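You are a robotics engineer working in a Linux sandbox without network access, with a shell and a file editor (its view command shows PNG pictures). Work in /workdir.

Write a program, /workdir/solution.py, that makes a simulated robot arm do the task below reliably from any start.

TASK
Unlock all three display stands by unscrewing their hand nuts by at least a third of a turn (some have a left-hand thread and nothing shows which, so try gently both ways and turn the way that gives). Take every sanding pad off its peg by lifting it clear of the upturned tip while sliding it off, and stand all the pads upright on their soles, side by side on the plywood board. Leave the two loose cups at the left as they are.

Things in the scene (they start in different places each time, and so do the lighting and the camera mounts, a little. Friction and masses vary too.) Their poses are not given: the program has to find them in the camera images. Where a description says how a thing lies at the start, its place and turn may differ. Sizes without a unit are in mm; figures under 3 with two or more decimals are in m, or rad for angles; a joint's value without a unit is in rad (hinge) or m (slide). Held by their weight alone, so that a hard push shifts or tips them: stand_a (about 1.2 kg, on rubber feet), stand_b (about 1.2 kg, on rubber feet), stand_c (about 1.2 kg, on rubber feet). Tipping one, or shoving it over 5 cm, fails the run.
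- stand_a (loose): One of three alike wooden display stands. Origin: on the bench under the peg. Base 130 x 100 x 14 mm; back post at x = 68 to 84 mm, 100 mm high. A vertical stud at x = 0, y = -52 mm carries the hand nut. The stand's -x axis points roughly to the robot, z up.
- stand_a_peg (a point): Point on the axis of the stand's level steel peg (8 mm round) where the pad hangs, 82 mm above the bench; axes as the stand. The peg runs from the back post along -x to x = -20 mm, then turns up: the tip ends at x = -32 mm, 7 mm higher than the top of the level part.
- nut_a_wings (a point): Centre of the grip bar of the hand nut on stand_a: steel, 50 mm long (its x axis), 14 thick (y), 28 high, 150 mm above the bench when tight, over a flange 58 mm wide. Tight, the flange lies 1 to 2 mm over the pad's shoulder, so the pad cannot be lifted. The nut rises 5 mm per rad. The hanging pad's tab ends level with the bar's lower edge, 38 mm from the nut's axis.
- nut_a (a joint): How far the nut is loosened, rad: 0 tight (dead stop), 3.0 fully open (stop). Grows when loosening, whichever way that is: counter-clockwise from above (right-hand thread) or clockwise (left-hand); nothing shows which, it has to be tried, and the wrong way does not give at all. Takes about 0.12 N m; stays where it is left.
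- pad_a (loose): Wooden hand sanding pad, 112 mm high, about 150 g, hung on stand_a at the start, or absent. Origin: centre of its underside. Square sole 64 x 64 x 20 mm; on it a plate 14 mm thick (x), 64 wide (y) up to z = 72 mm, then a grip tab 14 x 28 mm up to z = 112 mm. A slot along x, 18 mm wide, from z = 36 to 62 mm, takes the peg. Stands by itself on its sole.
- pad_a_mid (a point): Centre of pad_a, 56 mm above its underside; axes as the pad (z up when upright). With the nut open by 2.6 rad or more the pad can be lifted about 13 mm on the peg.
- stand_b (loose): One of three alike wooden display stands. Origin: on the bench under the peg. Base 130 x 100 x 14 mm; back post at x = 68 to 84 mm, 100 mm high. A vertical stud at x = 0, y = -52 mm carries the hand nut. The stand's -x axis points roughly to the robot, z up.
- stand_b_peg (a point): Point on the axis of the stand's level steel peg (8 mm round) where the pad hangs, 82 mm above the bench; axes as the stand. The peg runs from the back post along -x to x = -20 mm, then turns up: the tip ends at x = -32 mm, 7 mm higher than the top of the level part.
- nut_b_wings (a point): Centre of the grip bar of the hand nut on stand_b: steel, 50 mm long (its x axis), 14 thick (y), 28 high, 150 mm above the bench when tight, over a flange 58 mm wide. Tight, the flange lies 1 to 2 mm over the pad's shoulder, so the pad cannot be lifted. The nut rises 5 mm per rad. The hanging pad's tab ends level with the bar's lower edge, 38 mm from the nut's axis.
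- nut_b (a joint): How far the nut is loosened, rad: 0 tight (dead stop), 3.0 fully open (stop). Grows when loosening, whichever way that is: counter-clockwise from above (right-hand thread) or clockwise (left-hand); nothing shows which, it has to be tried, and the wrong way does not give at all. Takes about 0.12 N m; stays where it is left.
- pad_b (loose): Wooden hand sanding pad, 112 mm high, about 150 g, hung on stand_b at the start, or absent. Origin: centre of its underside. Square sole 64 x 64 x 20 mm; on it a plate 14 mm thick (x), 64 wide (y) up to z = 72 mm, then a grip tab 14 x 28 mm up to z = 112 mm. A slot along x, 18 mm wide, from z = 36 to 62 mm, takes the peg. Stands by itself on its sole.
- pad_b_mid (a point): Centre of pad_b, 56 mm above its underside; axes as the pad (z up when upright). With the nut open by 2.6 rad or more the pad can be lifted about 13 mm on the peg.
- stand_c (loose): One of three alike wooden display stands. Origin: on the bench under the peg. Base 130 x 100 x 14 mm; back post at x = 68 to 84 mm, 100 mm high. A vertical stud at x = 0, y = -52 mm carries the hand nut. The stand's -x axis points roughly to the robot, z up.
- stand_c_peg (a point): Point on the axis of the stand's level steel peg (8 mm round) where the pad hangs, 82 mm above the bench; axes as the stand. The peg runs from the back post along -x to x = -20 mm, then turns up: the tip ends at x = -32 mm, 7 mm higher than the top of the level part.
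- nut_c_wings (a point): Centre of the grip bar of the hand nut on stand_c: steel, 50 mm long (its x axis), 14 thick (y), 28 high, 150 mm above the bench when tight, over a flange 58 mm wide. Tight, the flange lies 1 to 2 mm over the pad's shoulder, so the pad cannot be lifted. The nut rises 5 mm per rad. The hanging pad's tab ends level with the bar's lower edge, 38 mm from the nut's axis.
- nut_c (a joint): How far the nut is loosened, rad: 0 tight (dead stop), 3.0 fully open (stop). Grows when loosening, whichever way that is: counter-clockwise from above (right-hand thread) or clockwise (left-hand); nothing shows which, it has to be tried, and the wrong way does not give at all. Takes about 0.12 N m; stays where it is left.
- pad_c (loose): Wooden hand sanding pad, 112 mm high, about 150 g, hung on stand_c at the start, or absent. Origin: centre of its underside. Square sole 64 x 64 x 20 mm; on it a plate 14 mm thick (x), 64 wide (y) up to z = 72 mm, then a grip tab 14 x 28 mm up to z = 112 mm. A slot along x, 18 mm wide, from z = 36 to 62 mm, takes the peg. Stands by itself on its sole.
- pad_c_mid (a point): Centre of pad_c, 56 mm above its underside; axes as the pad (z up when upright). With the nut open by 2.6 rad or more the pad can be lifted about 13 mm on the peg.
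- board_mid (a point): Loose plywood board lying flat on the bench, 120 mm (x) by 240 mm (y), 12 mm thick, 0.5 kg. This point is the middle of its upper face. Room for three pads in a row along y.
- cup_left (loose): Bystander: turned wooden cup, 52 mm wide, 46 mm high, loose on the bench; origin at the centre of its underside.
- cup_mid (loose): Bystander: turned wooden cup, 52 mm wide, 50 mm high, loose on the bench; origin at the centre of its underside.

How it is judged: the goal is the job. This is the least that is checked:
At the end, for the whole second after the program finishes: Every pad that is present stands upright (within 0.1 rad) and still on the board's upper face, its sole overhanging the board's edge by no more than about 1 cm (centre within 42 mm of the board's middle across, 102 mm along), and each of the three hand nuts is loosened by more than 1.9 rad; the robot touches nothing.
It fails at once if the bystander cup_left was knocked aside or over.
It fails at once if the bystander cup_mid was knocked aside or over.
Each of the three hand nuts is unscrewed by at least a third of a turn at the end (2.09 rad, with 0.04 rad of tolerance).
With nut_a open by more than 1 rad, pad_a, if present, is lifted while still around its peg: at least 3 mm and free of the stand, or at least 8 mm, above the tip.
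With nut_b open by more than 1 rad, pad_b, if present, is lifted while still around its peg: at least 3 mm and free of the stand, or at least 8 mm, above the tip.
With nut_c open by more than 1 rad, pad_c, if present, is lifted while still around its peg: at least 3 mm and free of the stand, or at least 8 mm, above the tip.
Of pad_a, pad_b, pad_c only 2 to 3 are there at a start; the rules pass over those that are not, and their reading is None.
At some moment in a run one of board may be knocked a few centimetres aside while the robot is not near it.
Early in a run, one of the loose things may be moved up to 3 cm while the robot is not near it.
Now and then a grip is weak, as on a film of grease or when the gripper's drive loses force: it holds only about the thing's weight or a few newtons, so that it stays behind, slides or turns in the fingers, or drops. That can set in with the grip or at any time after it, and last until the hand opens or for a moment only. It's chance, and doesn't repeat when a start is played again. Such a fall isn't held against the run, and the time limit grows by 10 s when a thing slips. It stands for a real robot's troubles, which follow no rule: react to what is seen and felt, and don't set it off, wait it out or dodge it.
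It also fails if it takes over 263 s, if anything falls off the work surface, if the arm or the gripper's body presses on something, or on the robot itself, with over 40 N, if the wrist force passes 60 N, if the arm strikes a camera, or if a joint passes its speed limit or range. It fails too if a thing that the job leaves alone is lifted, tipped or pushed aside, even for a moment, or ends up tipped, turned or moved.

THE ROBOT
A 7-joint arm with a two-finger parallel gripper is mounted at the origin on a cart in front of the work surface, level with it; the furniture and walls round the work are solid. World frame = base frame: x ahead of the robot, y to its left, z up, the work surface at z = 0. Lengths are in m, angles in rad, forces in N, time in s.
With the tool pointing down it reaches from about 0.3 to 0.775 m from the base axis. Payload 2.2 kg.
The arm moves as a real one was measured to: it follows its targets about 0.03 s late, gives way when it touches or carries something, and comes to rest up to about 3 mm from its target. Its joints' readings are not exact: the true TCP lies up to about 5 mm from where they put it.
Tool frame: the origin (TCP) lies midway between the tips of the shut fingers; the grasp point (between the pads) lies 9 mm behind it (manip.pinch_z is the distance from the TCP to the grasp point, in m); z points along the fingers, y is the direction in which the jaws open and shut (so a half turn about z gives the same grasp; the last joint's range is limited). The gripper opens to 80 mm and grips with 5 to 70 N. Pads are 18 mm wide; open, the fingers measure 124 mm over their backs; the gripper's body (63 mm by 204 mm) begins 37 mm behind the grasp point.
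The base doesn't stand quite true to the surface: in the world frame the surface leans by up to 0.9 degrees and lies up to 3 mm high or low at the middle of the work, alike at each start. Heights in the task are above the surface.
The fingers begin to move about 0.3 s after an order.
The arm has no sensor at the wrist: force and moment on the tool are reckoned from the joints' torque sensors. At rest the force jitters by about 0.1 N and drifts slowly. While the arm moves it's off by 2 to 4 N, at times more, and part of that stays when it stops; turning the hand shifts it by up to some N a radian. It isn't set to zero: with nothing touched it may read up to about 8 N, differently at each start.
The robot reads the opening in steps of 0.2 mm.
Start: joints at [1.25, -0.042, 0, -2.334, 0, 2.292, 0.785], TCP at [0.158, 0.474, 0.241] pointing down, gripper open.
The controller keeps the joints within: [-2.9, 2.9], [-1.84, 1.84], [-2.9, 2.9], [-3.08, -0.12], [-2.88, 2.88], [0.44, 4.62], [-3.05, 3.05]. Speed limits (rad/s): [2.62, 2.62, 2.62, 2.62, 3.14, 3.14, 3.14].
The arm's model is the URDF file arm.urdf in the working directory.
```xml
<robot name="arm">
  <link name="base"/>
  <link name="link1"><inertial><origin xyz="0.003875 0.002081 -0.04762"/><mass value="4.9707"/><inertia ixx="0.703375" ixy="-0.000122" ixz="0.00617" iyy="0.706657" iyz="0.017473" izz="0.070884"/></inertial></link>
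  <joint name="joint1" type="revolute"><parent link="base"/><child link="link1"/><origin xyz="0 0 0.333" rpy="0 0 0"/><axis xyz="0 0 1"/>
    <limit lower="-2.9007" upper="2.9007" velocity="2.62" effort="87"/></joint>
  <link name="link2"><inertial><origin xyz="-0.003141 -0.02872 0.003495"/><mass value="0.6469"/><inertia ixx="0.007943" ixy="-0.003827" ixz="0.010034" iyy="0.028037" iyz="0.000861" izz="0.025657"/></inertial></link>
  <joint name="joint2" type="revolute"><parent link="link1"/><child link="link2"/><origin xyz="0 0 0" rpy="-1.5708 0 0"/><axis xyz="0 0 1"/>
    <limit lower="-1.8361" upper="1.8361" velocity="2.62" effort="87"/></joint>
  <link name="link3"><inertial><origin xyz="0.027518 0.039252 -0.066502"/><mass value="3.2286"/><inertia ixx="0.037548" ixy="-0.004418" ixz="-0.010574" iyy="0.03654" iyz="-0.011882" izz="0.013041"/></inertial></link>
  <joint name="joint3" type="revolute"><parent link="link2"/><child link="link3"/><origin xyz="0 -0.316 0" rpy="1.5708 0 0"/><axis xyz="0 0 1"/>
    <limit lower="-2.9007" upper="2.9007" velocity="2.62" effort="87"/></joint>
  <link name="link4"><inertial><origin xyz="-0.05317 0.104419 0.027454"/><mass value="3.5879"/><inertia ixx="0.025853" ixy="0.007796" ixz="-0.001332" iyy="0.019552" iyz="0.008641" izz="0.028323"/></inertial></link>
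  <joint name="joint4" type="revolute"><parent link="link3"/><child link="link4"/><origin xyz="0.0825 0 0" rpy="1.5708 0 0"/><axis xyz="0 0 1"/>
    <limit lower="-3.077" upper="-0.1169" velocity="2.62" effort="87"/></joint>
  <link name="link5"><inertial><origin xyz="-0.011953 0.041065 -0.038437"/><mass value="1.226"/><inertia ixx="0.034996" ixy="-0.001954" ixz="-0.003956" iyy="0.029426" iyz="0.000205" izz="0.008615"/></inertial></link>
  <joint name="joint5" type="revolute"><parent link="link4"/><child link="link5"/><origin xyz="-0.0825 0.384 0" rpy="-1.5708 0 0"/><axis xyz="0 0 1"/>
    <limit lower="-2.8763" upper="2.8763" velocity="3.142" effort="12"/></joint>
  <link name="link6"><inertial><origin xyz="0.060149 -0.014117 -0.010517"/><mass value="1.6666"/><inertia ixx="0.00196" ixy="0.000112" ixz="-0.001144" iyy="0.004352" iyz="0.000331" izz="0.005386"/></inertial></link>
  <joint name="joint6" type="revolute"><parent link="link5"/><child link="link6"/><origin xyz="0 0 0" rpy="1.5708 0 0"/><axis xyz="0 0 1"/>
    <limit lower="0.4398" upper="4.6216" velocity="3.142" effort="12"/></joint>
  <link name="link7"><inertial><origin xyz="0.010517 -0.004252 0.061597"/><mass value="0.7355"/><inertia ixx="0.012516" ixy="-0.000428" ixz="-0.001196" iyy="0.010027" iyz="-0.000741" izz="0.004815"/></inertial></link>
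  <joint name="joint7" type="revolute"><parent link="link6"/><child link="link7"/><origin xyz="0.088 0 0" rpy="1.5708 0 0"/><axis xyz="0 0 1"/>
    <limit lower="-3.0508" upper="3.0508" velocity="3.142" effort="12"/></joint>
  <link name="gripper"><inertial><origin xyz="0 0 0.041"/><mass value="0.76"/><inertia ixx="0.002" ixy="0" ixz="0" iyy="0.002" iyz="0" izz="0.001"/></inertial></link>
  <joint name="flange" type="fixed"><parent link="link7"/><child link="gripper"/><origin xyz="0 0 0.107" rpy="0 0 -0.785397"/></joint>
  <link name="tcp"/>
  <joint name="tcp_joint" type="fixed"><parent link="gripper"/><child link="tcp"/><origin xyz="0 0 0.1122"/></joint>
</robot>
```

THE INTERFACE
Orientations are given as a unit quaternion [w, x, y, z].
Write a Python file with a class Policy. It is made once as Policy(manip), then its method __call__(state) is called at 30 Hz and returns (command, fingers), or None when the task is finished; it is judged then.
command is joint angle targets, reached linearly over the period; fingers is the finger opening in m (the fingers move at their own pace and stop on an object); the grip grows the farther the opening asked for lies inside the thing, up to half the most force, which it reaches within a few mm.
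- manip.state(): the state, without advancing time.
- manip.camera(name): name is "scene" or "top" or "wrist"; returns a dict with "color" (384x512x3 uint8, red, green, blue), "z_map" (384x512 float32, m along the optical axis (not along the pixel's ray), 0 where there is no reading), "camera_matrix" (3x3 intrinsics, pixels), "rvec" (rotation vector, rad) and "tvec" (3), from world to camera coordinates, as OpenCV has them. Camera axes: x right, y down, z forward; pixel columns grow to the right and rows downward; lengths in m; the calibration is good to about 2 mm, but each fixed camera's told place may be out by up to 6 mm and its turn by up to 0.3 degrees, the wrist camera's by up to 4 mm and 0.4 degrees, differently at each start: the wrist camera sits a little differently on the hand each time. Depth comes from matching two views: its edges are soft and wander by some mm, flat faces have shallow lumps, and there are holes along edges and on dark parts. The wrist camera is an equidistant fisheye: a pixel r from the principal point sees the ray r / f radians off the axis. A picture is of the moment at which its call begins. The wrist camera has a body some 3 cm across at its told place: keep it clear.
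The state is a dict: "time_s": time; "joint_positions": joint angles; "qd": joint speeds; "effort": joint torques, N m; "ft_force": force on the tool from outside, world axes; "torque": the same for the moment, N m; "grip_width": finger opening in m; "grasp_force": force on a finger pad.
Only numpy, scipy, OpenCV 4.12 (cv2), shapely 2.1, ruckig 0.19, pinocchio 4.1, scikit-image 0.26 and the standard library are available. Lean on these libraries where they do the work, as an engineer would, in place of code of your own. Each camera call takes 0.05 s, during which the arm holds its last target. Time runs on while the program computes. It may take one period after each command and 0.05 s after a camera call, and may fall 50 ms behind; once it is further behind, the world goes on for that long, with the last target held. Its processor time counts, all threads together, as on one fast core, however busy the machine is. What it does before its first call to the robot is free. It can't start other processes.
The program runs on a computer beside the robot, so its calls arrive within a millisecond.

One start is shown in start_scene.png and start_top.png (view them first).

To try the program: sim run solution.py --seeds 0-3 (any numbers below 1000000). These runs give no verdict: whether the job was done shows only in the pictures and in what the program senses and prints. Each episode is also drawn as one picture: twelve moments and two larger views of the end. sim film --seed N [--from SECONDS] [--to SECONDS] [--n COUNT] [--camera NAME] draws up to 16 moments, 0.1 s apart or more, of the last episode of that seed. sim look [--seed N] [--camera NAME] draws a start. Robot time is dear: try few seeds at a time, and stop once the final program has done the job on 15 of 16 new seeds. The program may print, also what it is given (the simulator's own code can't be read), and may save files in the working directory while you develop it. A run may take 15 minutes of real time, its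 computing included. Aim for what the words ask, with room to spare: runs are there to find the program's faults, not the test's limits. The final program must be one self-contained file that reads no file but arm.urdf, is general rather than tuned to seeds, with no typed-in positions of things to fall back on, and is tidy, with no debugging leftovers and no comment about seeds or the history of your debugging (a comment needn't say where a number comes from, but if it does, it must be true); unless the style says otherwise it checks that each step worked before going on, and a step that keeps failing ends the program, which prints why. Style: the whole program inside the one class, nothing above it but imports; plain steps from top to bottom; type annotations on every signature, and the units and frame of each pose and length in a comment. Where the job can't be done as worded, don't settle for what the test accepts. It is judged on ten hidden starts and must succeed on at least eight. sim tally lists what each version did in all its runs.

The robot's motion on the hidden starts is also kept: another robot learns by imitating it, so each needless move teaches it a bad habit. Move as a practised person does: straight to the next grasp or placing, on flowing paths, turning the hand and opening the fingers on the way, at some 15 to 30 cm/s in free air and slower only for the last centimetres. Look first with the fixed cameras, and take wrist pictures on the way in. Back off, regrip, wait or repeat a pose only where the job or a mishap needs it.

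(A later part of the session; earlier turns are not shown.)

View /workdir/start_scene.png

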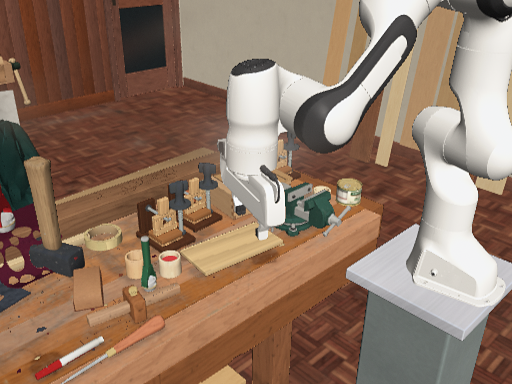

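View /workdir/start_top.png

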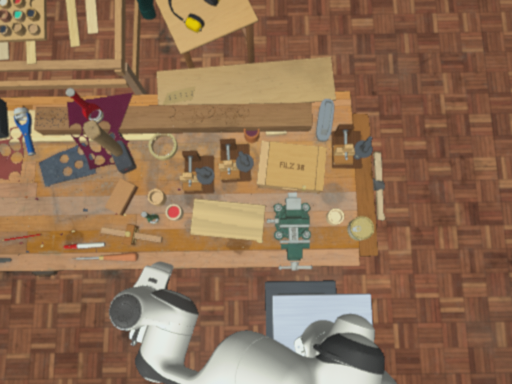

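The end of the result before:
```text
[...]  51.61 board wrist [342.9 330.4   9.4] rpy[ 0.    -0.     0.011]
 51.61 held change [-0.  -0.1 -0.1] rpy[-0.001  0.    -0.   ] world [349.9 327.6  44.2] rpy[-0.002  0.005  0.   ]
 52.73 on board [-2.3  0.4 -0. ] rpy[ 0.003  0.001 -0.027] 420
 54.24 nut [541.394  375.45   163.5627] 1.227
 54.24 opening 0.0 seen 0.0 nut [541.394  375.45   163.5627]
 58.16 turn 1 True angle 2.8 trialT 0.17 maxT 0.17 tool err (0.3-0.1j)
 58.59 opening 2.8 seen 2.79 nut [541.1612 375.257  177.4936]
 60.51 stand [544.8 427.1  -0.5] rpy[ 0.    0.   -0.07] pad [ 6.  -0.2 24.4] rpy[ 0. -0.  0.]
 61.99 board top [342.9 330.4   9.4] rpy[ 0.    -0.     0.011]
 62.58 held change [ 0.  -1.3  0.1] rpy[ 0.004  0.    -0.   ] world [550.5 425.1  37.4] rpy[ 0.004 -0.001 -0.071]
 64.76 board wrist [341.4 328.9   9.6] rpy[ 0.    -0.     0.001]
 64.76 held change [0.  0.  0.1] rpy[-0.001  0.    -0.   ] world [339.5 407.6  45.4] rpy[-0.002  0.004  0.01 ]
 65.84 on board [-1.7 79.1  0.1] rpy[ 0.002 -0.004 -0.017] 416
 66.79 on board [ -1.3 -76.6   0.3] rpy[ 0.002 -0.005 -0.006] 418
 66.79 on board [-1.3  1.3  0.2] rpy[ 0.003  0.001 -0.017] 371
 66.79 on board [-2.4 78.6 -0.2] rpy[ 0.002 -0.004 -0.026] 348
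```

```bash
cd /workdir; python3 lg.py 1 3.3 4.6 1|cut -c1-125; echo; python3 lg.py 2 4.4 5.4 1|cut -c1-125; echo;python3 lg.py 2 11 12 1|cut -c1-125; echo; python3 lg.py 0 11.6 13.6 2|cut -c1-125; echo; python3 lg.py 0 32.2 35 3|cut -c1-125; python3 v.py 0 22 41
```

View /workdir/a.png

View /workdir/pics/film_23_2.png

```text
3.32 [559. 246. 143.] yaw-0.380 -0.001 e [-0.1 -0.2 -1.2] F [-8.7 -0.  -0.9] Tz-0.46 e7-0.37 w26.3 g0 unscrew/grasp
3.35 [559. 246. 143.] yaw-0.380 -0.001 e [-0.1 -0.3 -1.2] F [-8.7 -0.3 -0.7] Tz-0.47 e7-0.32 w22.9 g0 unscrew/grasp
3.38 [559. 246. 143.] yaw-0.380 -0.001 e [-0.1 -0.2 -1.2] F [-8.7 -0.1 -1. ] Tz-0.46 e7-0.35 w19.7 g0 unscrew/grasp
3.42 [559. 246. 143.] yaw-0.380 -0.001 e [-0.1 -0.2 -1.2] F [-8.6  0.2 -0.7] Tz-0.46 e7-0.32 w16.2 g0 unscrew/grasp
3.45 [559. 246. 143.] yaw-0.380 -0.001 e [-0.1 -0.2 -1.1] F [-7.9  1.5 -1.6] Tz-0.54 e7-0.34 w13.8 g35 unscrew/grasp
3.48 [559. 246. 143.] yaw-0.380 -0.001 e [-0.1 -0.1 -1.1] F [-7.9  0.2 -1.7] Tz-0.50 e7-0.41 w13.8 g35 unscrew/grasp
3.52 [559. 246. 143.] yaw-0.380 -0.001 e [-0.1 -0.1 -1.1] F [-8.1  0.5 -1.9] Tz-0.48 e7-0.38 w13.8 g35 unscrew/grasp
3.55 [559. 246. 143.] yaw-0.380 -0.001 e [-0.1 -0.1 -1.1] F [-7.9  0.9 -2. ] Tz-0.48 e7-0.37 w13.8 g35 unscrew/grasp
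3.58 [559. 246. 143.] yaw-0.380 -0.002 e [-0.1 -0.1 -1.1] F [-8.1  0.6 -2.1] Tz-0.47 e7-0.38 w13.8 g35 unscrew/turn/turn
3.62 [559. 246. 143.] yaw-0.378 -0.003 e [-0.1 -0.1 -1.1] F [-7.8  0.6 -2.1] Tz-0.47 e7-0.51 w13.8 g35 unscrew/turn/turn
3.65 [559. 246. 143.] yaw-0.374 -0.007 e [-0.1 -0.1 -1.2] F [-8.   0.4 -2. ] Tz-0.53 e7-0.70 w13.8 g35 unscrew/turn/turn
3.68 [559. 246. 143.] yaw-0.366 -0.010 e [-0.1 -0.1 -1.2] F [-7.7  0.4 -2.4] Tz-0.60 e7-0.78 w13.8 g35 unscrew/turn/turn
3.72 [559. 246. 143.] yaw-0.356 -0.011 e [-0.1 -0.1 -1.2] F [-7.6  0.3 -3.1] Tz-0.71 e7-0.82 w13.8 g35 unscrew/turn/turn
3.75 [559. 246. 143.] yaw-0.346 -0.013 e [-0.1 -0.1 -1.3] F [-6.6  0.3 -3.7] Tz-0.79 e7-0.89 w13.8 g35 unscrew/turn/turn
3.78 [559. 246. 143.] yaw-0.336 -0.013 e [-0.  -0.3 -1.3] F [-6.8  0.7 -4.2] Tz-0.68 e7-0.83 w13.8 g35 unscrew/turn/turn
3.82 [559. 246. 144.] yaw-0.326 -0.012 e [ 0.1 -0.5 -1.4] F [-6.8  1.1 -4.7] Tz-0.65 e7-0.72 w13.8 g35 unscrew/turn/turn
3.85 [559. 246. 144.] yaw-0.316 -0.012 e [ 0.1 -0.7 -1.4] F [-6.6  0.6 -4.4] Tz-0.69 e7-0.76 w13.8 g35 unscrew/turn/turn
3.88 [559. 246. 144.] yaw-0.306 -0.013 e [ 0.2 -0.8 -1.5] F [-6.6  0.2 -3.7] Tz-0.70 e7-0.80 w13.8 g35 unscrew/turn/turn
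3.92 [559. 246. 144.] yaw-0.296 -0.013 e [ 0.2 -0.9 -1.5] F [-6.6  0.2 -3.4] Tz-0.68 e7-0.75 w13.8 g35 unscrew/turn/turn
3.95 [559. 246. 144.] yaw-0.286 -0.013 e [ 0.2 -0.9 -1.6] F [-6.1 -0.2 -3.1] Tz-0.69 e7-0.74 w13.8 g35 unscrew/turn/turn
3.98 [559. 246. 144.] yaw-0.276 -0.013 e [ 0.3 -1.  -1.6] F [-6.5 -0.3 -3.2] Tz-0.71 e7-0.80 w13.8 g35 unscrew/turn/turn
4.02 [560. 246. 144.] yaw-0.266 -0.013 e [ 0.3 -1.  -1.7] F [-6.5 -0.3 -3.4] Tz-0.70 e7-0.76 w13.8 g35 unscrew/turn/turn
4.05 [560. 246. 144.] yaw-0.256 -0.013 e [ 0.3 -1.  -1.7] F [-6.7 -0.3 -3.6] Tz-0.70 e7-0.80 w13.8 g35 unscrew/turn/turn
4.08 [560. 245. 144.] yaw-0.246 -0.013 e [ 0.3 -1.  -1.8] F [-6.3  0.1 -4.2] Tz-0.65 e7-0.72 w13.8 g35 unscrew/turn/turn
4.12 [560. 245. 144.] yaw-0.236 -0.013 e [ 0.3 -1.  -1.8] F [-5.8 -0.3 -4.2] Tz-0.65 e7-0.77 w13.8 g35 unscrew/turn/turn
4.15 [560. 245. 144.] yaw-0.225 -0.013 e [ 0.2 -1.  -1.9] F [-5.9 -0.4 -4.1] Tz-0.68 e7-0.77 w13.8 g35 unscrew/turn/turn
4.18 [560. 245. 144.] yaw-0.209 -0.016 e [ 0.3 -1.  -2. ] F [-5.5 -0.9 -4.1] Tz-0.70 e7-0.85 w13.8 g35 unscrew/turn/turn
4.22 [560. 245. 144.] yaw-0.188 -0.020 e [ 0.3 -1.  -2.1] F [-5.7 -1.7 -4.8] Tz-0.77 e7-0.93 w13.8 g35 unscrew/turn/turn
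4.25 [560. 245. 144.] yaw-0.159 -0.024 e [ 0.3 -1.  -2.2] F [-5.5 -1.7 -4.6] Tz-0.74 e7-0.88 w13.8 g35 unscrew/turn/turn
4.28 [560. 245. 145.] yaw-0.124 -0.027 e [ 0.3 -0.9 -2.4] F [-5.7 -1.3 -4.4] Tz-0.70 e7-0.81 w13.8 g35 unscrew/turn/turn
4.32 [560. 245. 145.] yaw-0.083 -0.030 e [ 0.3 -0.9 -2.6] F [-4.9 -1.6 -4.5] Tz-0.68 e7-0.74 w13.8 g35 unscrew/turn/turn
4.35 [560. 245. 145.] yaw-0.035 -0.033 e [ 0.2 -0.8 -2.8] F [-6.3 -1.  -5.6] Tz-0.65 e7-0.67 w13.8 g35 unscrew/turn/turn
4.38 [560. 245. 145.] yaw0.017 -0.035 e [ 0.2 -0.6 -3. ] F [-5.7 -1.1 -6.3] Tz-0.60 e7-0.56 w13.8 g35 unscrew/turn/turn
4.42 [560. 245. 146.] yaw0.072 -0.035 e [ 0.1 -0.4 -3.3] F [-4.9 -2.5 -6.7] Tz-0.66 e7-0.56 w13.8 g35 unscrew/turn/turn
4.45 [560. 245. 146.] yaw0.128 -0.036 e [ 0.  -0.3 -3.5] F [-4.  -3.1 -7.2] Tz-0.67 e7-0.51 w13.8 g35 unscrew/turn/turn
4.48 [560. 245. 146.] yaw0.185 -0.036 e [-0.  -0.1 -3.7] F [-5.8 -6.2 -3.7] Tz-0.91 e7-0.56 w13.8 g35 unscrew/turn/turn
4.52 [560. 245. 146.] yaw0.241 -0.039 e [ 0.3 -0.6 -3.7] F [-1.1 -4.8 -5.2] Tz-1.23 e7-1.02 w14.0 g36 unscrew/turn/turn
4.55 [560. 245. 147.] yaw0.298 -0.043 e [ 1.3 -1.3 -3.2] F [-0.3 -4.8 -4.1] Tz-1.08 e7-1.05 w14.0 g36 unscrew/turn/turn
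4.58 [560. 245. 147.] yaw0.355 -0.042 e [ 2.4 -2.2 -2.6] F [-0.2 -6.  -4. ] Tz-0.90 e7-0.77 w13.8 g36 unscrew/turn/turn

4.42 [ 522. -156.  141.] yaw-0.166 -0.003 e [-0.2 -0.2 -1.2] F [-2.  -1.8 -0.9] Tz-0.10 e7-0.21 w16.2 g0 unscrew/grasp
4.46 [ 522. -156.  141.] yaw-0.166 -0.002 e [-0.2 -0.2 -1.2] F [-1.7 -0.6 -2.8] Tz-0.19 e7-0.18 w13.8 g35 unscrew/grasp
4.49 [ 522. -156.  141.] yaw-0.166 -0.002 e [-0.2  0.1 -1.2] F [-1.7 -0.4 -1.4] Tz-0.09 e7-0.16 w13.8 g35 unscrew/grasp
4.53 [ 522. -156.  141.] yaw-0.166 -0.002 e [-0.1  0.2 -1.1] F [-2.6 -1.3  0.2] Tz-0.14 e7-0.15 w13.8 g35 unscrew/grasp
4.56 [ 522. -156.  141.] yaw-0.166 -0.002 e [-0.1  0.2 -1.1] F [-2.6 -1.2 -0.7] Tz-0.14 e7-0.16 w13.8 g35 unscrew/grasp
4.59 [ 522. -156.  141.] yaw-0.165 -0.002 e [-0.1  0.2 -1.1] F [-2.6 -1.1 -0.9] Tz-0.13 e7-0.23 w13.8 g35 unscrew/turn/turn
4.62 [ 522. -156.  141.] yaw-0.164 -0.004 e [-0.1  0.2 -1.1] F [-2.4 -1.  -0.8] Tz-0.14 e7-0.31 w13.8 g35 unscrew/turn/turn
4.66 [ 522. -156.  142.] yaw-0.159 -0.006 e [-0.1  0.1 -1.1] F [-2.4 -1.2 -0.9] Tz-0.20 e7-0.39 w13.8 g35 unscrew/turn/turn
4.69 [ 522. -156.  142.] yaw-0.151 -0.009 e [-0.1  0.1 -1.2] F [-2.  -1.4 -0.8] Tz-0.28 e7-0.46 w13.8 g35 unscrew/turn/turn
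4.72 [ 522. -156.  142.] yaw-0.142 -0.011 e [-0.2  0.1 -1.2] F [-1.2 -1.2 -1.7] Tz-0.36 e7-0.48 w13.8 g35 unscrew/turn/turn
4.76 [ 522. -156.  142.] yaw-0.132 -0.012 e [-0.1  0.  -1.3] F [ 0.5 -1.3 -3.6] Tz-0.43 e7-0.53 w13.8 g35 unscrew/turn/turn
4.79 [ 522. -156.  142.] yaw-0.122 -0.012 e [ 0.   0.1 -1.2] F [ 1.3 -1.7 -4. ] Tz-0.32 e7-0.41 w13.8 g35 unscrew/turn/turn
4.83 [ 522. -156.  142.] yaw-0.112 -0.011 e [ 0.1  0.1 -1.3] F [ 1.4 -1.7 -4.8] Tz-0.36 e7-0.42 w13.8 g35 unscrew/turn/turn
4.86 [ 522. -156.  142.] yaw-0.102 -0.012 e [ 0.1  0.1 -1.3] F [ 2.2 -2.1 -5.2] Tz-0.39 e7-0.46 w13.8 g35 unscrew/turn/turn
4.89 [ 522. -156.  142.] yaw-0.092 -0.012 e [ 0.1  0.  -1.3] F [ 1.9 -2.3 -4.8] Tz-0.34 e7-0.46 w13.8 g35 unscrew/turn/turn
4.92 [ 522. -156.  142.] yaw-0.082 -0.012 e [ 0.1  0.  -1.4] F [ 1.6 -2.3 -4.7] Tz-0.37 e7-0.44 w13.8 g35 unscrew/turn/turn
4.96 [ 522. -156.  142.] yaw-0.072 -0.012 e [ 0.1  0.  -1.4] F [ 1.6 -2.4 -5.1] Tz-0.38 e7-0.46 w13.8 g35 unscrew/turn/turn
4.99 [ 522. -156.  142.] yaw-0.062 -0.012 e [ 0.1  0.  -1.5] F [ 1.5 -1.9 -4.8] Tz-0.37 e7-0.45 w13.8 g35 unscrew/turn/turn
5.03 [ 522. -155.  142.] yaw-0.052 -0.012 e [ 0.   0.  -1.5] F [ 1.9 -1.7 -5.3] Tz-0.37 e7-0.46 w13.8 g35 unscrew/turn/turn
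5.06 [ 522. -155.  142.] yaw-0.042 -0.012 e [ 0.   0.  -1.6] F [ 1.5 -1.9 -5.5] Tz-0.40 e7-0.49 w13.8 g35 unscrew/turn/turn
5.09 [ 522. -155.  142.] yaw-0.032 -0.012 e [ 0.   0.  -1.6] F [ 1.8 -2.  -5.6] Tz-0.37 e7-0.45 w13.8 g35 unscrew/turn/turn
5.12 [ 522. -155.  142.] yaw-0.022 -0.012 e [ 0.   0.  -1.7] F [ 1.7 -2.1 -5.8] Tz-0.38 e7-0.49 w13.8 g35 unscrew/turn/turn
5.16 [ 523. -155.  142.] yaw-0.010 -0.013 e [ 0.   0.1 -1.7] F [ 1.7 -2.2 -5.4] Tz-0.39 e7-0.49 w13.8 g35 unscrew/turn/turn
5.19 [ 523. -155.  142.] yaw0.005 -0.015 e [ 0.   0.1 -1.8] F [ 1.8 -2.2 -5.6] Tz-0.45 e7-0.61 w13.8 g35 unscrew/turn/turn
5.22 [ 523. -155.  142.] yaw0.027 -0.019 e [ 0.1  0.2 -1.8] F [ 1.4 -2.7 -6.1] Tz-0.50 e7-0.64 w13.8 g35 unscrew/turn/turn
5.26 [ 523. -155.  143.] yaw0.055 -0.023 e [ 0.1  0.3 -2. ] F [ 1.2 -3.1 -6.5] Tz-0.56 e7-0.70 w13.8 g35 unscrew/turn/turn
5.29 [ 523. -155.  143.] yaw0.090 -0.027 e [ 0.3  0.5 -2.1] F [ 1.3 -1.2 -5.8] Tz-0.61 e7-0.72 w13.8 g35 unscrew/turn/turn
5.33 [ 523. -155.  143.] yaw0.132 -0.030 e [ 0.6  0.8 -2. ] F [ 1.4 -2.6 -5.7] Tz-0.61 e7-0.71 w13.8 g35 unscrew/turn/turn
5.36 [ 523. -155.  143.] yaw0.179 -0.033 e [ 0.9  1.  -2.1] F [ 0.6 -1.7 -7.2] Tz-0.61 e7-0.63 w13.8 g35 unscrew/turn/turn
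5.39 [ 523. -155.  143.] yaw0.231 -0.033 e [ 0.8  1.3 -2.4] F [-0.8 -1.1 -7.1] Tz-0.57 e7-0.48 w13.8 g35 unscrew/turn/turn

11.03 [ 527. -151.  142.] yaw-0.511 -0.000 e [-0.1 -0.2 -1.1] F [-1.  -1.4 -2.8] Tz-0.13 e7+0.08 w13.8 g35 unscrew/grasp
11.06 [ 527. -151.  142.] yaw-0.511 -0.000 e [-0.   0.1 -1.2] F [-2.6 -1.1 -3.5] Tz-0.11 e7+0.05 w13.8 g35 unscrew/grasp
11.09 [ 527. -151.  142.] yaw-0.511 -0.000 e [ 0.   0.3 -1.2] F [-2.4 -2.4 -5. ] Tz-0.07 e7+0.04 w13.8 g35 unscrew/grasp
11.12 [ 527. -151.  142.] yaw-0.511 -0.000 e [-0.   0.3 -1.2] F [-2.6 -2.3 -4.4] Tz-0.08 e7+0.03 w13.8 g35 unscrew/grasp
11.16 [ 527. -151.  142.] yaw-0.511 -0.001 e [-0.   0.3 -1.2] F [-2.6 -2.  -3.9] Tz-0.09 e7+0.03 w13.8 g35 unscrew/turn/turn
11.19 [ 527. -151.  142.] yaw-0.509 -0.002 e [-0.   0.2 -1.2] F [-2.5 -2.1 -3.9] Tz-0.09 e7-0.16 w13.8 g35 unscrew/turn/turn
11.22 [ 527. -151.  142.] yaw-0.504 -0.006 e [-0.1  0.2 -1.2] F [-2.4 -2.1 -3.8] Tz-0.14 e7-0.32 w13.8 g35 unscrew/turn/turn
11.26 [ 527. -151.  142.] yaw-0.496 -0.009 e [-0.1  0.1 -1.3] F [-2. -2. -4.] Tz-0.22 e7-0.41 w13.8 g35 unscrew/turn/turn
11.29 [ 527. -151.  142.] yaw-0.487 -0.010 e [-0.1  0.1 -1.3] F [-2.5 -1.5 -3.2] Tz-0.30 e7-0.41 w13.8 g35 unscrew/turn/turn
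11.32 [ 527. -151.  142.] yaw-0.477 -0.011 e [-0.1  0.2 -1.4] F [-4.3 -1.9 -2.5] Tz-0.29 e7-0.40 w13.8 g35 unscrew/turn/turn
11.36 [ 527. -151.  142.] yaw-0.467 -0.011 e [-0.1  0.4 -1.4] F [-4.9 -1.6 -2.2] Tz-0.32 e7-0.42 w13.8 g35 unscrew/turn/turn
11.39 [ 527. -150.  142.] yaw-0.457 -0.011 e [-0.1  0.4 -1.5] F [-5.2 -1.7 -2.2] Tz-0.32 e7-0.40 w13.8 g35 unscrew/turn/turn
11.43 [ 527. -150.  142.] yaw-0.447 -0.011 e [-0.1  0.4 -1.5] F [-5.3 -1.6 -2.2] Tz-0.31 e7-0.37 w13.8 g35 unscrew/turn/turn
11.46 [ 527. -150.  142.] yaw-0.437 -0.010 e [-0.2  0.4 -1.6] F [-5.4 -1.5 -2.6] Tz-0.32 e7-0.42 w13.8 g35 unscrew/turn/turn
11.49 [ 527. -150.  142.] yaw-0.427 -0.010 e [-0.2  0.4 -1.7] F [-4.8 -2.  -3.4] Tz-0.26 e7-0.34 w13.8 g35 unscrew/turn/turn
11.53 [ 527. -150.  142.] yaw-0.417 -0.010 e [-0.2  0.5 -1.8] F [-4.7 -1.8 -4. ] Tz-0.24 e7-0.33 w13.8 g35 unscrew/turn/turn
11.56 [ 527. -150.  142.] yaw-0.407 -0.010 e [-0.3  0.6 -1.9] F [-5.  -1.7 -3.9] Tz-0.26 e7-0.33 w13.8 g35 unscrew/turn/turn
11.59 [ 527. -150.  142.] yaw-0.397 -0.010 e [-0.3  0.6 -2. ] F [-4.9 -1.2 -4.2] Tz-0.29 e7-0.37 w13.8 g35 unscrew/turn/turn
11.62 [ 527. -150.  142.] yaw-0.387 -0.010 e [-0.3  0.5 -2.1] F [-4.7 -1.  -4. ] Tz-0.30 e7-0.36 w13.8 g35 unscrew/turn/turn
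11.66 [ 527. -150.  142.] yaw-0.377 -0.010 e [-0.3  0.4 -2.1] F [-4.8 -1.8 -4.1] Tz-0.26 e7-0.34 w13.8 g35 unscrew/turn/turn
11.69 [ 527. -150.  142.] yaw-0.367 -0.010 e [-0.3  0.4 -2.1] F [-4.6 -2.3 -4. ] Tz-0.23 e7-0.33 w13.8 g35 unscrew/turn/turn
11.72 [ 527. -150.  142.] yaw-0.355 -0.011 e [-0.3  0.3 -2.2] F [-4.3 -2.2 -3.8] Tz-0.23 e7-0.32 w13.8 g35 unscrew/turn/turn
11.76 [ 527. -150.  143.] yaw-0.340 -0.013 e [-0.3  0.2 -2.3] F [-3.9 -1.9 -3.7] Tz-0.24 e7-0.39 w13.8 g35 unscrew/turn/turn
11.79 [ 527. -150.  143.] yaw-0.318 -0.017 e [-0.4  0.2 -2.4] F [-3.6 -2.  -3.2] Tz-0.25 e7-0.39 w13.8 g35 unscrew/turn/turn
11.82 [ 527. -150.  143.] yaw-0.290 -0.021 e [-0.5  0.3 -2.5] F [-4.1 -2.4 -3.8] Tz-0.26 e7-0.39 w13.8 g35 unscrew/turn/turn
11.86 [ 527. -149.  143.] yaw-0.255 -0.024 e [-0.5  0.4 -2.7] F [-4.3 -1.5 -4.8] Tz-0.31 e7-0.36 w13.8 g35 unscrew/turn/turn
11.89 [ 527. -149.  143.] yaw-0.213 -0.027 e [-0.5  0.6 -2.9] F [-2.5 -3.5 -6.7] Tz-0.38 e7-0.39 w13.8 g35 unscrew/turn/turn
11.93 [ 527. -149.  143.] yaw-0.166 -0.031 e [-0.5  0.3 -3.1] F [-5.9 -2.  -1.3] Tz-0.27 e7-0.37 w13.8 g35 unscrew/turn/turn
11.96 [ 527. -149.  144.] yaw-0.114 -0.032 e [-0.7  0.2 -3.1] F [-2.3 -3.2 -6.4] Tz-0.25 e7-0.15 w13.8 g35 unscrew/turn/turn
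11.99 [ 527. -149.  144.] yaw-0.059 -0.033 e [-0.6  0.1 -3.3] F [-2.5 -2.7 -6.1] Tz-0.22 e7-0.11 w13.8 g35 unscrew/turn/turn

11.65 [526. -73. 116.] yaw1.408 -0.003 e [ 0.1  0.2 -1. ] F [-1.1  2.  -5.5] Tz-0.09 e7-0.17 w13.8 g34 deliver/unhook/grasp
11.72 [526. -73. 116.] yaw1.408 -0.003 e [ 0.1  0.2 -1. ] F [-1.   1.9 -5.6] Tz-0.09 e7-0.23 w13.8 g34 deliver/unhook/grasp
11.83 [526. -73. 116.] yaw1.408 -0.003 e [ 0.1  0.2 -1.3] F [-0.9  1.8 -5.7] Tz-0.08 e7-0.21 w13.8 g34 deliver/unhook/shift/f
11.90 [526. -73. 118.] yaw1.408 -0.003 e [ 0.2  0.2 -3. ] F [-0.5  1.9 -7.6] Tz-0.09 e7-0.23 w13.8 g34 deliver/unhook/shift/f
11.97 [526. -73. 121.] yaw1.408 -0.002 e [ 0.6  0.1 -4.9] F [-0.3  2.2 -8.1] Tz-0.10 e7-0.25 w14.0 g14 deliver/unhook/shift/f
12.03 [526. -73. 124.] yaw1.408 -0.002 e [ 0.7 -0.2 -4.6] F [-0.1  1.5 -8.2] Tz-0.07 e7-0.22 w13.8 g35 deliver/unhook/shift/f
12.10 [526. -73. 127.] yaw1.408 -0.002 e [ 0.6 -0.6 -2.6] F [-0.2  1.7 -6.5] Tz-0.08 e7-0.23 w13.8 g35 deliver/unhook/shift/f
12.17 [526. -73. 128.] yaw1.408 -0.002 e [ 0.4 -0.9 -0.9] F [-0.1  1.8 -6.3] Tz-0.09 e7-0.24 w13.8 g35 deliver/unhook/shift/f
12.23 [526. -73. 129.] yaw1.408 -0.002 e [ 0.3 -0.9 -0.5] F [-0.   2.2 -6.4] Tz-0.10 e7-0.25 w13.8 g35 deliver/unhook/shift/f
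12.30 [526. -73. 129.] yaw1.408 -0.002 e [ 0.  -0.9 -0.8] F [-0.4  2.5 -7.1] Tz-0.11 e7-0.23 w13.8 g35 deliver/unhook/shift/f
12.42 [526. -73. 129.] yaw1.408 -0.002 e [ 0.  -0.9 -1. ] F [-0.5  2.5 -6.8] Tz-0.11 e7-0.27 w13.8 g35 deliver/unhook/shift/f
12.48 [524. -73. 129.] yaw1.408 -0.002 e [ 1.7 -1.2 -1.2] F [ 0.8  2.4 -6. ] Tz-0.10 e7-0.24 w13.8 g35 deliver/unhook/shift/f
12.55 [519. -72. 129.] yaw1.408 -0.001 e [ 4.2 -1.7 -2.1] F [ 1.6  2.4 -6.1] Tz-0.11 e7-0.21 w13.8 g35 deliver/unhook/shift/f
12.62 [512. -71. 129.] yaw1.408 -0.000 e [ 5.2 -1.9 -2.7] F [ 1.2  2.4 -6.4] Tz-0.12 e7-0.05 w13.8 g35 deliver/unhook/shift/f
12.68 [506. -70. 129.] yaw1.408 +0.000 e [ 4.4 -1.7 -2.5] F [ 0.3  2.1 -6.5] Tz-0.09 e7+0.03 w13.8 g35 deliver/unhook/shift/f
12.75 [499. -69. 129.] yaw1.408 -0.000 e [ 3.3 -1.3 -1.8] F [-0.2  3.2 -5.1] Tz-0.16 e7-0.04 w13.8 g35 deliver/unhook/shift/f
12.82 [493. -68. 129.] yaw1.408 -0.000 e [ 2.7 -1.1 -1.2] F [ 1.   3.3 -5.7] Tz-0.16 e7-0.05 w13.8 g35 deliver/unhook/shift/f
12.88 [488. -67. 129.] yaw1.408 -0.000 e [ 1.9 -0.9 -1.2] F [ 0.4  2.5 -5.2] Tz-0.12 e7+0.01 w13.8 g35 deliver/unhook/leave_s
12.95 [484. -67. 130.] yaw1.408 -0.001 e [ 1.  -0.8 -2. ] F [ 0.1  1.3 -5.6] Tz-0.05 e7+0.02 w13.8 g35 deliver/unhook/leave_s
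13.02 [481. -66. 132.] yaw1.411 -0.002 e [-0.3 -0.8 -4.2] F [ 0.8  1.4 -6. ] Tz-0.06 e7-0.30 w13.8 g35 deliver/unhook/leave_s
13.08 [480. -66. 137.] yaw1.416 -0.004 e [-3.2 -1.1 -7.4] F [-0.2  2.7 -5.6] Tz-0.13 e7-0.35 w13.8 g35 deliver/unhook/leave_s
13.15 [480. -66. 143.] yaw1.422 -0.004 e [-6.  -1.2 -8.2] F [-1.1  2.4 -7.5] Tz-0.16 e7-0.27 w13.8 g35 deliver/unhook/leave_s
13.22 [480. -66. 150.] yaw1.429 -0.004 e [-5.6 -1.2 -5.3] F [-0.6  1.6 -6.1] Tz-0.12 e7-0.17 w13.8 g35 deliver/unhook/leave_s
13.28 [480. -66. 156.] yaw1.436 -0.004 e [-3.3 -1.  -1.6] F [-0.5 -0.1 -4.8] Tz+0.00 e7-0.10 w13.8 g35 deliver/unhook/leave_s
13.35 [480. -66. 160.] yaw1.440 -0.003 e [-1.1 -0.7  0.2] F [-1.2  1.6 -3.5] Tz-0.14 e7-0.12 w13.8 g35 deliver/carry/move/fol
13.42 [479. -66. 163.] yaw1.442 -0.002 e [ 0.9 -0.6 -0.9] F [-1.6  2.7 -4.9] Tz-0.24 e7-0.17 w13.8 g35 deliver/carry/move/fol
13.48 [478. -66. 167.] yaw1.441 -0.001 e [ 3.4 -0.9 -4.4] F [-2.2  2.7 -6.5] Tz-0.25 e7-0.16 w13.8 g35 deliver/carry/move/fol
13.55 [475. -65. 174.] yaw1.438 +0.001 e [ 6.5 -1.3 -8.3] F [-0.5  3.  -8.4] Tz-0.28 e7+0.03 w13.8 g35 deliver/carry/move/fol

32.28 [559. 378. 144.] yaw1.370 -0.002 e [ 0.3 -0.6 -1.1] F [ 0.3  2.4 -3.6] Tz-0.18 e7-0.21 w13.8 g35 unscrew/turn/turn
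32.38 [559. 378. 144.] yaw1.384 -0.009 e [ 0.2 -0.6 -1.2] F [ 0.1  2.3 -2.6] Tz-0.24 e7-0.42 w13.8 g35 unscrew/turn/turn
32.48 [559. 378. 145.] yaw1.414 -0.009 e [ 0.2 -0.5 -1.2] F [-1.5  1.7 -2.7] Tz-0.20 e7-0.27 w13.8 g35 unscrew/turn/turn
32.58 [559. 378. 145.] yaw1.444 -0.010 e [ 0.2 -0.5 -1.2] F [-1.6  0.8 -2.5] Tz-0.19 e7-0.27 w13.8 g35 unscrew/turn/turn
32.68 [559. 378. 145.] yaw1.474 -0.010 e [ 0.2 -0.5 -1.2] F [-2.2  0.1 -1.6] Tz-0.17 e7-0.24 w13.8 g35 unscrew/turn/turn
32.78 [559. 378. 145.] yaw1.504 -0.010 e [ 0.1 -0.5 -1.2] F [-3.   0.5 -0.9] Tz-0.17 e7-0.26 w13.8 g35 unscrew/turn/turn
32.88 [559. 378. 145.] yaw1.540 -0.013 e [ 0.1 -0.5 -1.2] F [-4.   0.9 -0.8] Tz-0.20 e7-0.35 w13.8 g35 unscrew/turn/turn
32.98 [559. 378. 146.] yaw1.625 -0.024 e [-0.  -0.4 -1.2] F [-3.9 -0.1 -0.1] Tz-0.24 e7-0.30 w13.8 g35 unscrew/turn/turn
33.08 [559. 378. 146.] yaw1.767 -0.033 e [-0.1 -0.5 -1.3] F [-3.8  0.2 -0.8] Tz-0.30 e7-0.22 w13.8 g35 unscrew/turn/turn
33.18 [559. 378. 147.] yaw1.935 -0.034 e [-0.2 -0.5 -1.2] F [-4.9 -0.4 -0.9] Tz-0.28 e7-0.04 w13.8 g35 unscrew/turn/turn
33.28 [559. 378. 148.] yaw2.105 -0.034 e [-0.2 -0.6 -1.2] F [-6.8 -0.8 -2.8] Tz-0.32 e7-0.06 w13.8 g35 unscrew/turn/turn
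33.38 [559. 378. 149.] yaw2.275 -0.034 e [-0.3 -0.7 -1.2] F [-8.  -1.7 -1.6] Tz-0.34 e7-0.12 w13.8 g35 unscrew/turn/turn
33.48 [559. 378. 150.] yaw2.445 -0.034 e [-0.3 -0.7 -1.2] F [-10.2  -3.   -2.6] Tz-0.40 e7-0.19 w13.8 g35 unscrew/turn/turn
33.58 [559. 378. 151.] yaw2.615 -0.034 e [-0.3 -0.8 -1.2] F [-11.1  -5.4  -3.4] Tz-0.39 e7-0.17 w13.8 g35 unscrew/turn/turn
33.68 [559. 378. 151.] yaw2.785 -0.034 e [-0.3 -0.9 -1.2] F [-10.5  -6.8  -2.6] Tz-0.38 e7-0.18 w13.8 g35 unscrew/turn/turn
33.78 [558. 378. 152.] yaw2.955 -0.034 e [-0.2 -1.  -1.2] F [-11.5  -7.8  -2.2] Tz-0.47 e7-0.27 w13.8 g35 unscrew/turn/turn
33.88 [558. 377. 153.] yaw3.125 -0.034 e [-0.2 -1.  -1.2] F [-11.6 -10.5  -1.1] Tz-0.50 e7-0.31 w13.8 g35 unscrew/turn/turn
33.98 [558. 377. 154.] yaw3.295 -0.034 e [-0.1 -1.1 -1.2] F [-11.1 -12.1  -3.1] Tz-0.54 e7-0.34 w13.8 g35 unscrew/turn/turn
34.08 [558. 377. 155.] yaw3.465 -0.034 e [-0.  -1.1 -1.2] F [-10.1 -11.9  -2.4] Tz-0.58 e7-0.37 w13.8 g35 unscrew/turn/turn
34.18 [558. 377. 156.] yaw3.635 -0.034 e [ 0.1 -1.1 -1.2] F [ -9.3 -12.9  -2.1] Tz-0.60 e7-0.41 w13.8 g35 unscrew/turn/turn
34.28 [558. 377. 157.] yaw3.805 -0.034 e [ 0.2 -1.2 -1.2] F [ -8.2 -14.8  -2.2] Tz-0.66 e7-0.45 w13.8 g35 unscrew/turn/turn
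34.38 [558. 377. 157.] yaw3.968 -0.030 e [ 0.2 -1.2 -1.1] F [ -6.3 -16.5  -2.6] Tz-0.66 e7-0.43 w13.8 g35 unscrew/turn/turn
34.48 [558. 376. 158.] yaw4.091 -0.020 e [ 0.3 -1.1 -1.1] F [ -6.1 -16.3  -1.7] Tz-0.70 e7-0.47 w13.8 g35 unscrew/turn/turn
34.58 [558. 376. 158.] yaw4.154 -0.010 e [ 0.4 -1.2 -1.1] F [ -5.9 -15.2  -1.4] Tz-0.66 e7-0.53 w13.8 g35 unscrew/turn/turn
34.68 [558. 376. 158.] yaw4.169 -0.004 e [ 0.3 -1.1 -1.1] F [ -5.7 -14.7  -0.7] Tz-0.65 e7-0.69 w13.8 g35 unscrew/turn/turn
34.78 [558. 376. 158.] yaw4.170 -0.004 e [ 0.3 -0.9 -1.1] F [ -5.5 -14.9  -0.9] Tz-0.67 e7-0.79 w13.8 g35 unscrew/release
34.88 [558. 376. 158.] yaw4.170 -0.004 e [ 0.3 -1.  -1.1] F [ -5.7 -14.7  -0.9] Tz-0.66 e7-0.80 w13.8 g35 unscrew/release
34.98 [558. 376. 158.] yaw4.170 -0.004 e [ 0.3 -0.9 -1.1] F [ -5.6 -14.6  -1. ] Tz-0.66 e7-0.81 w13.8 g35 unscrew/release
```

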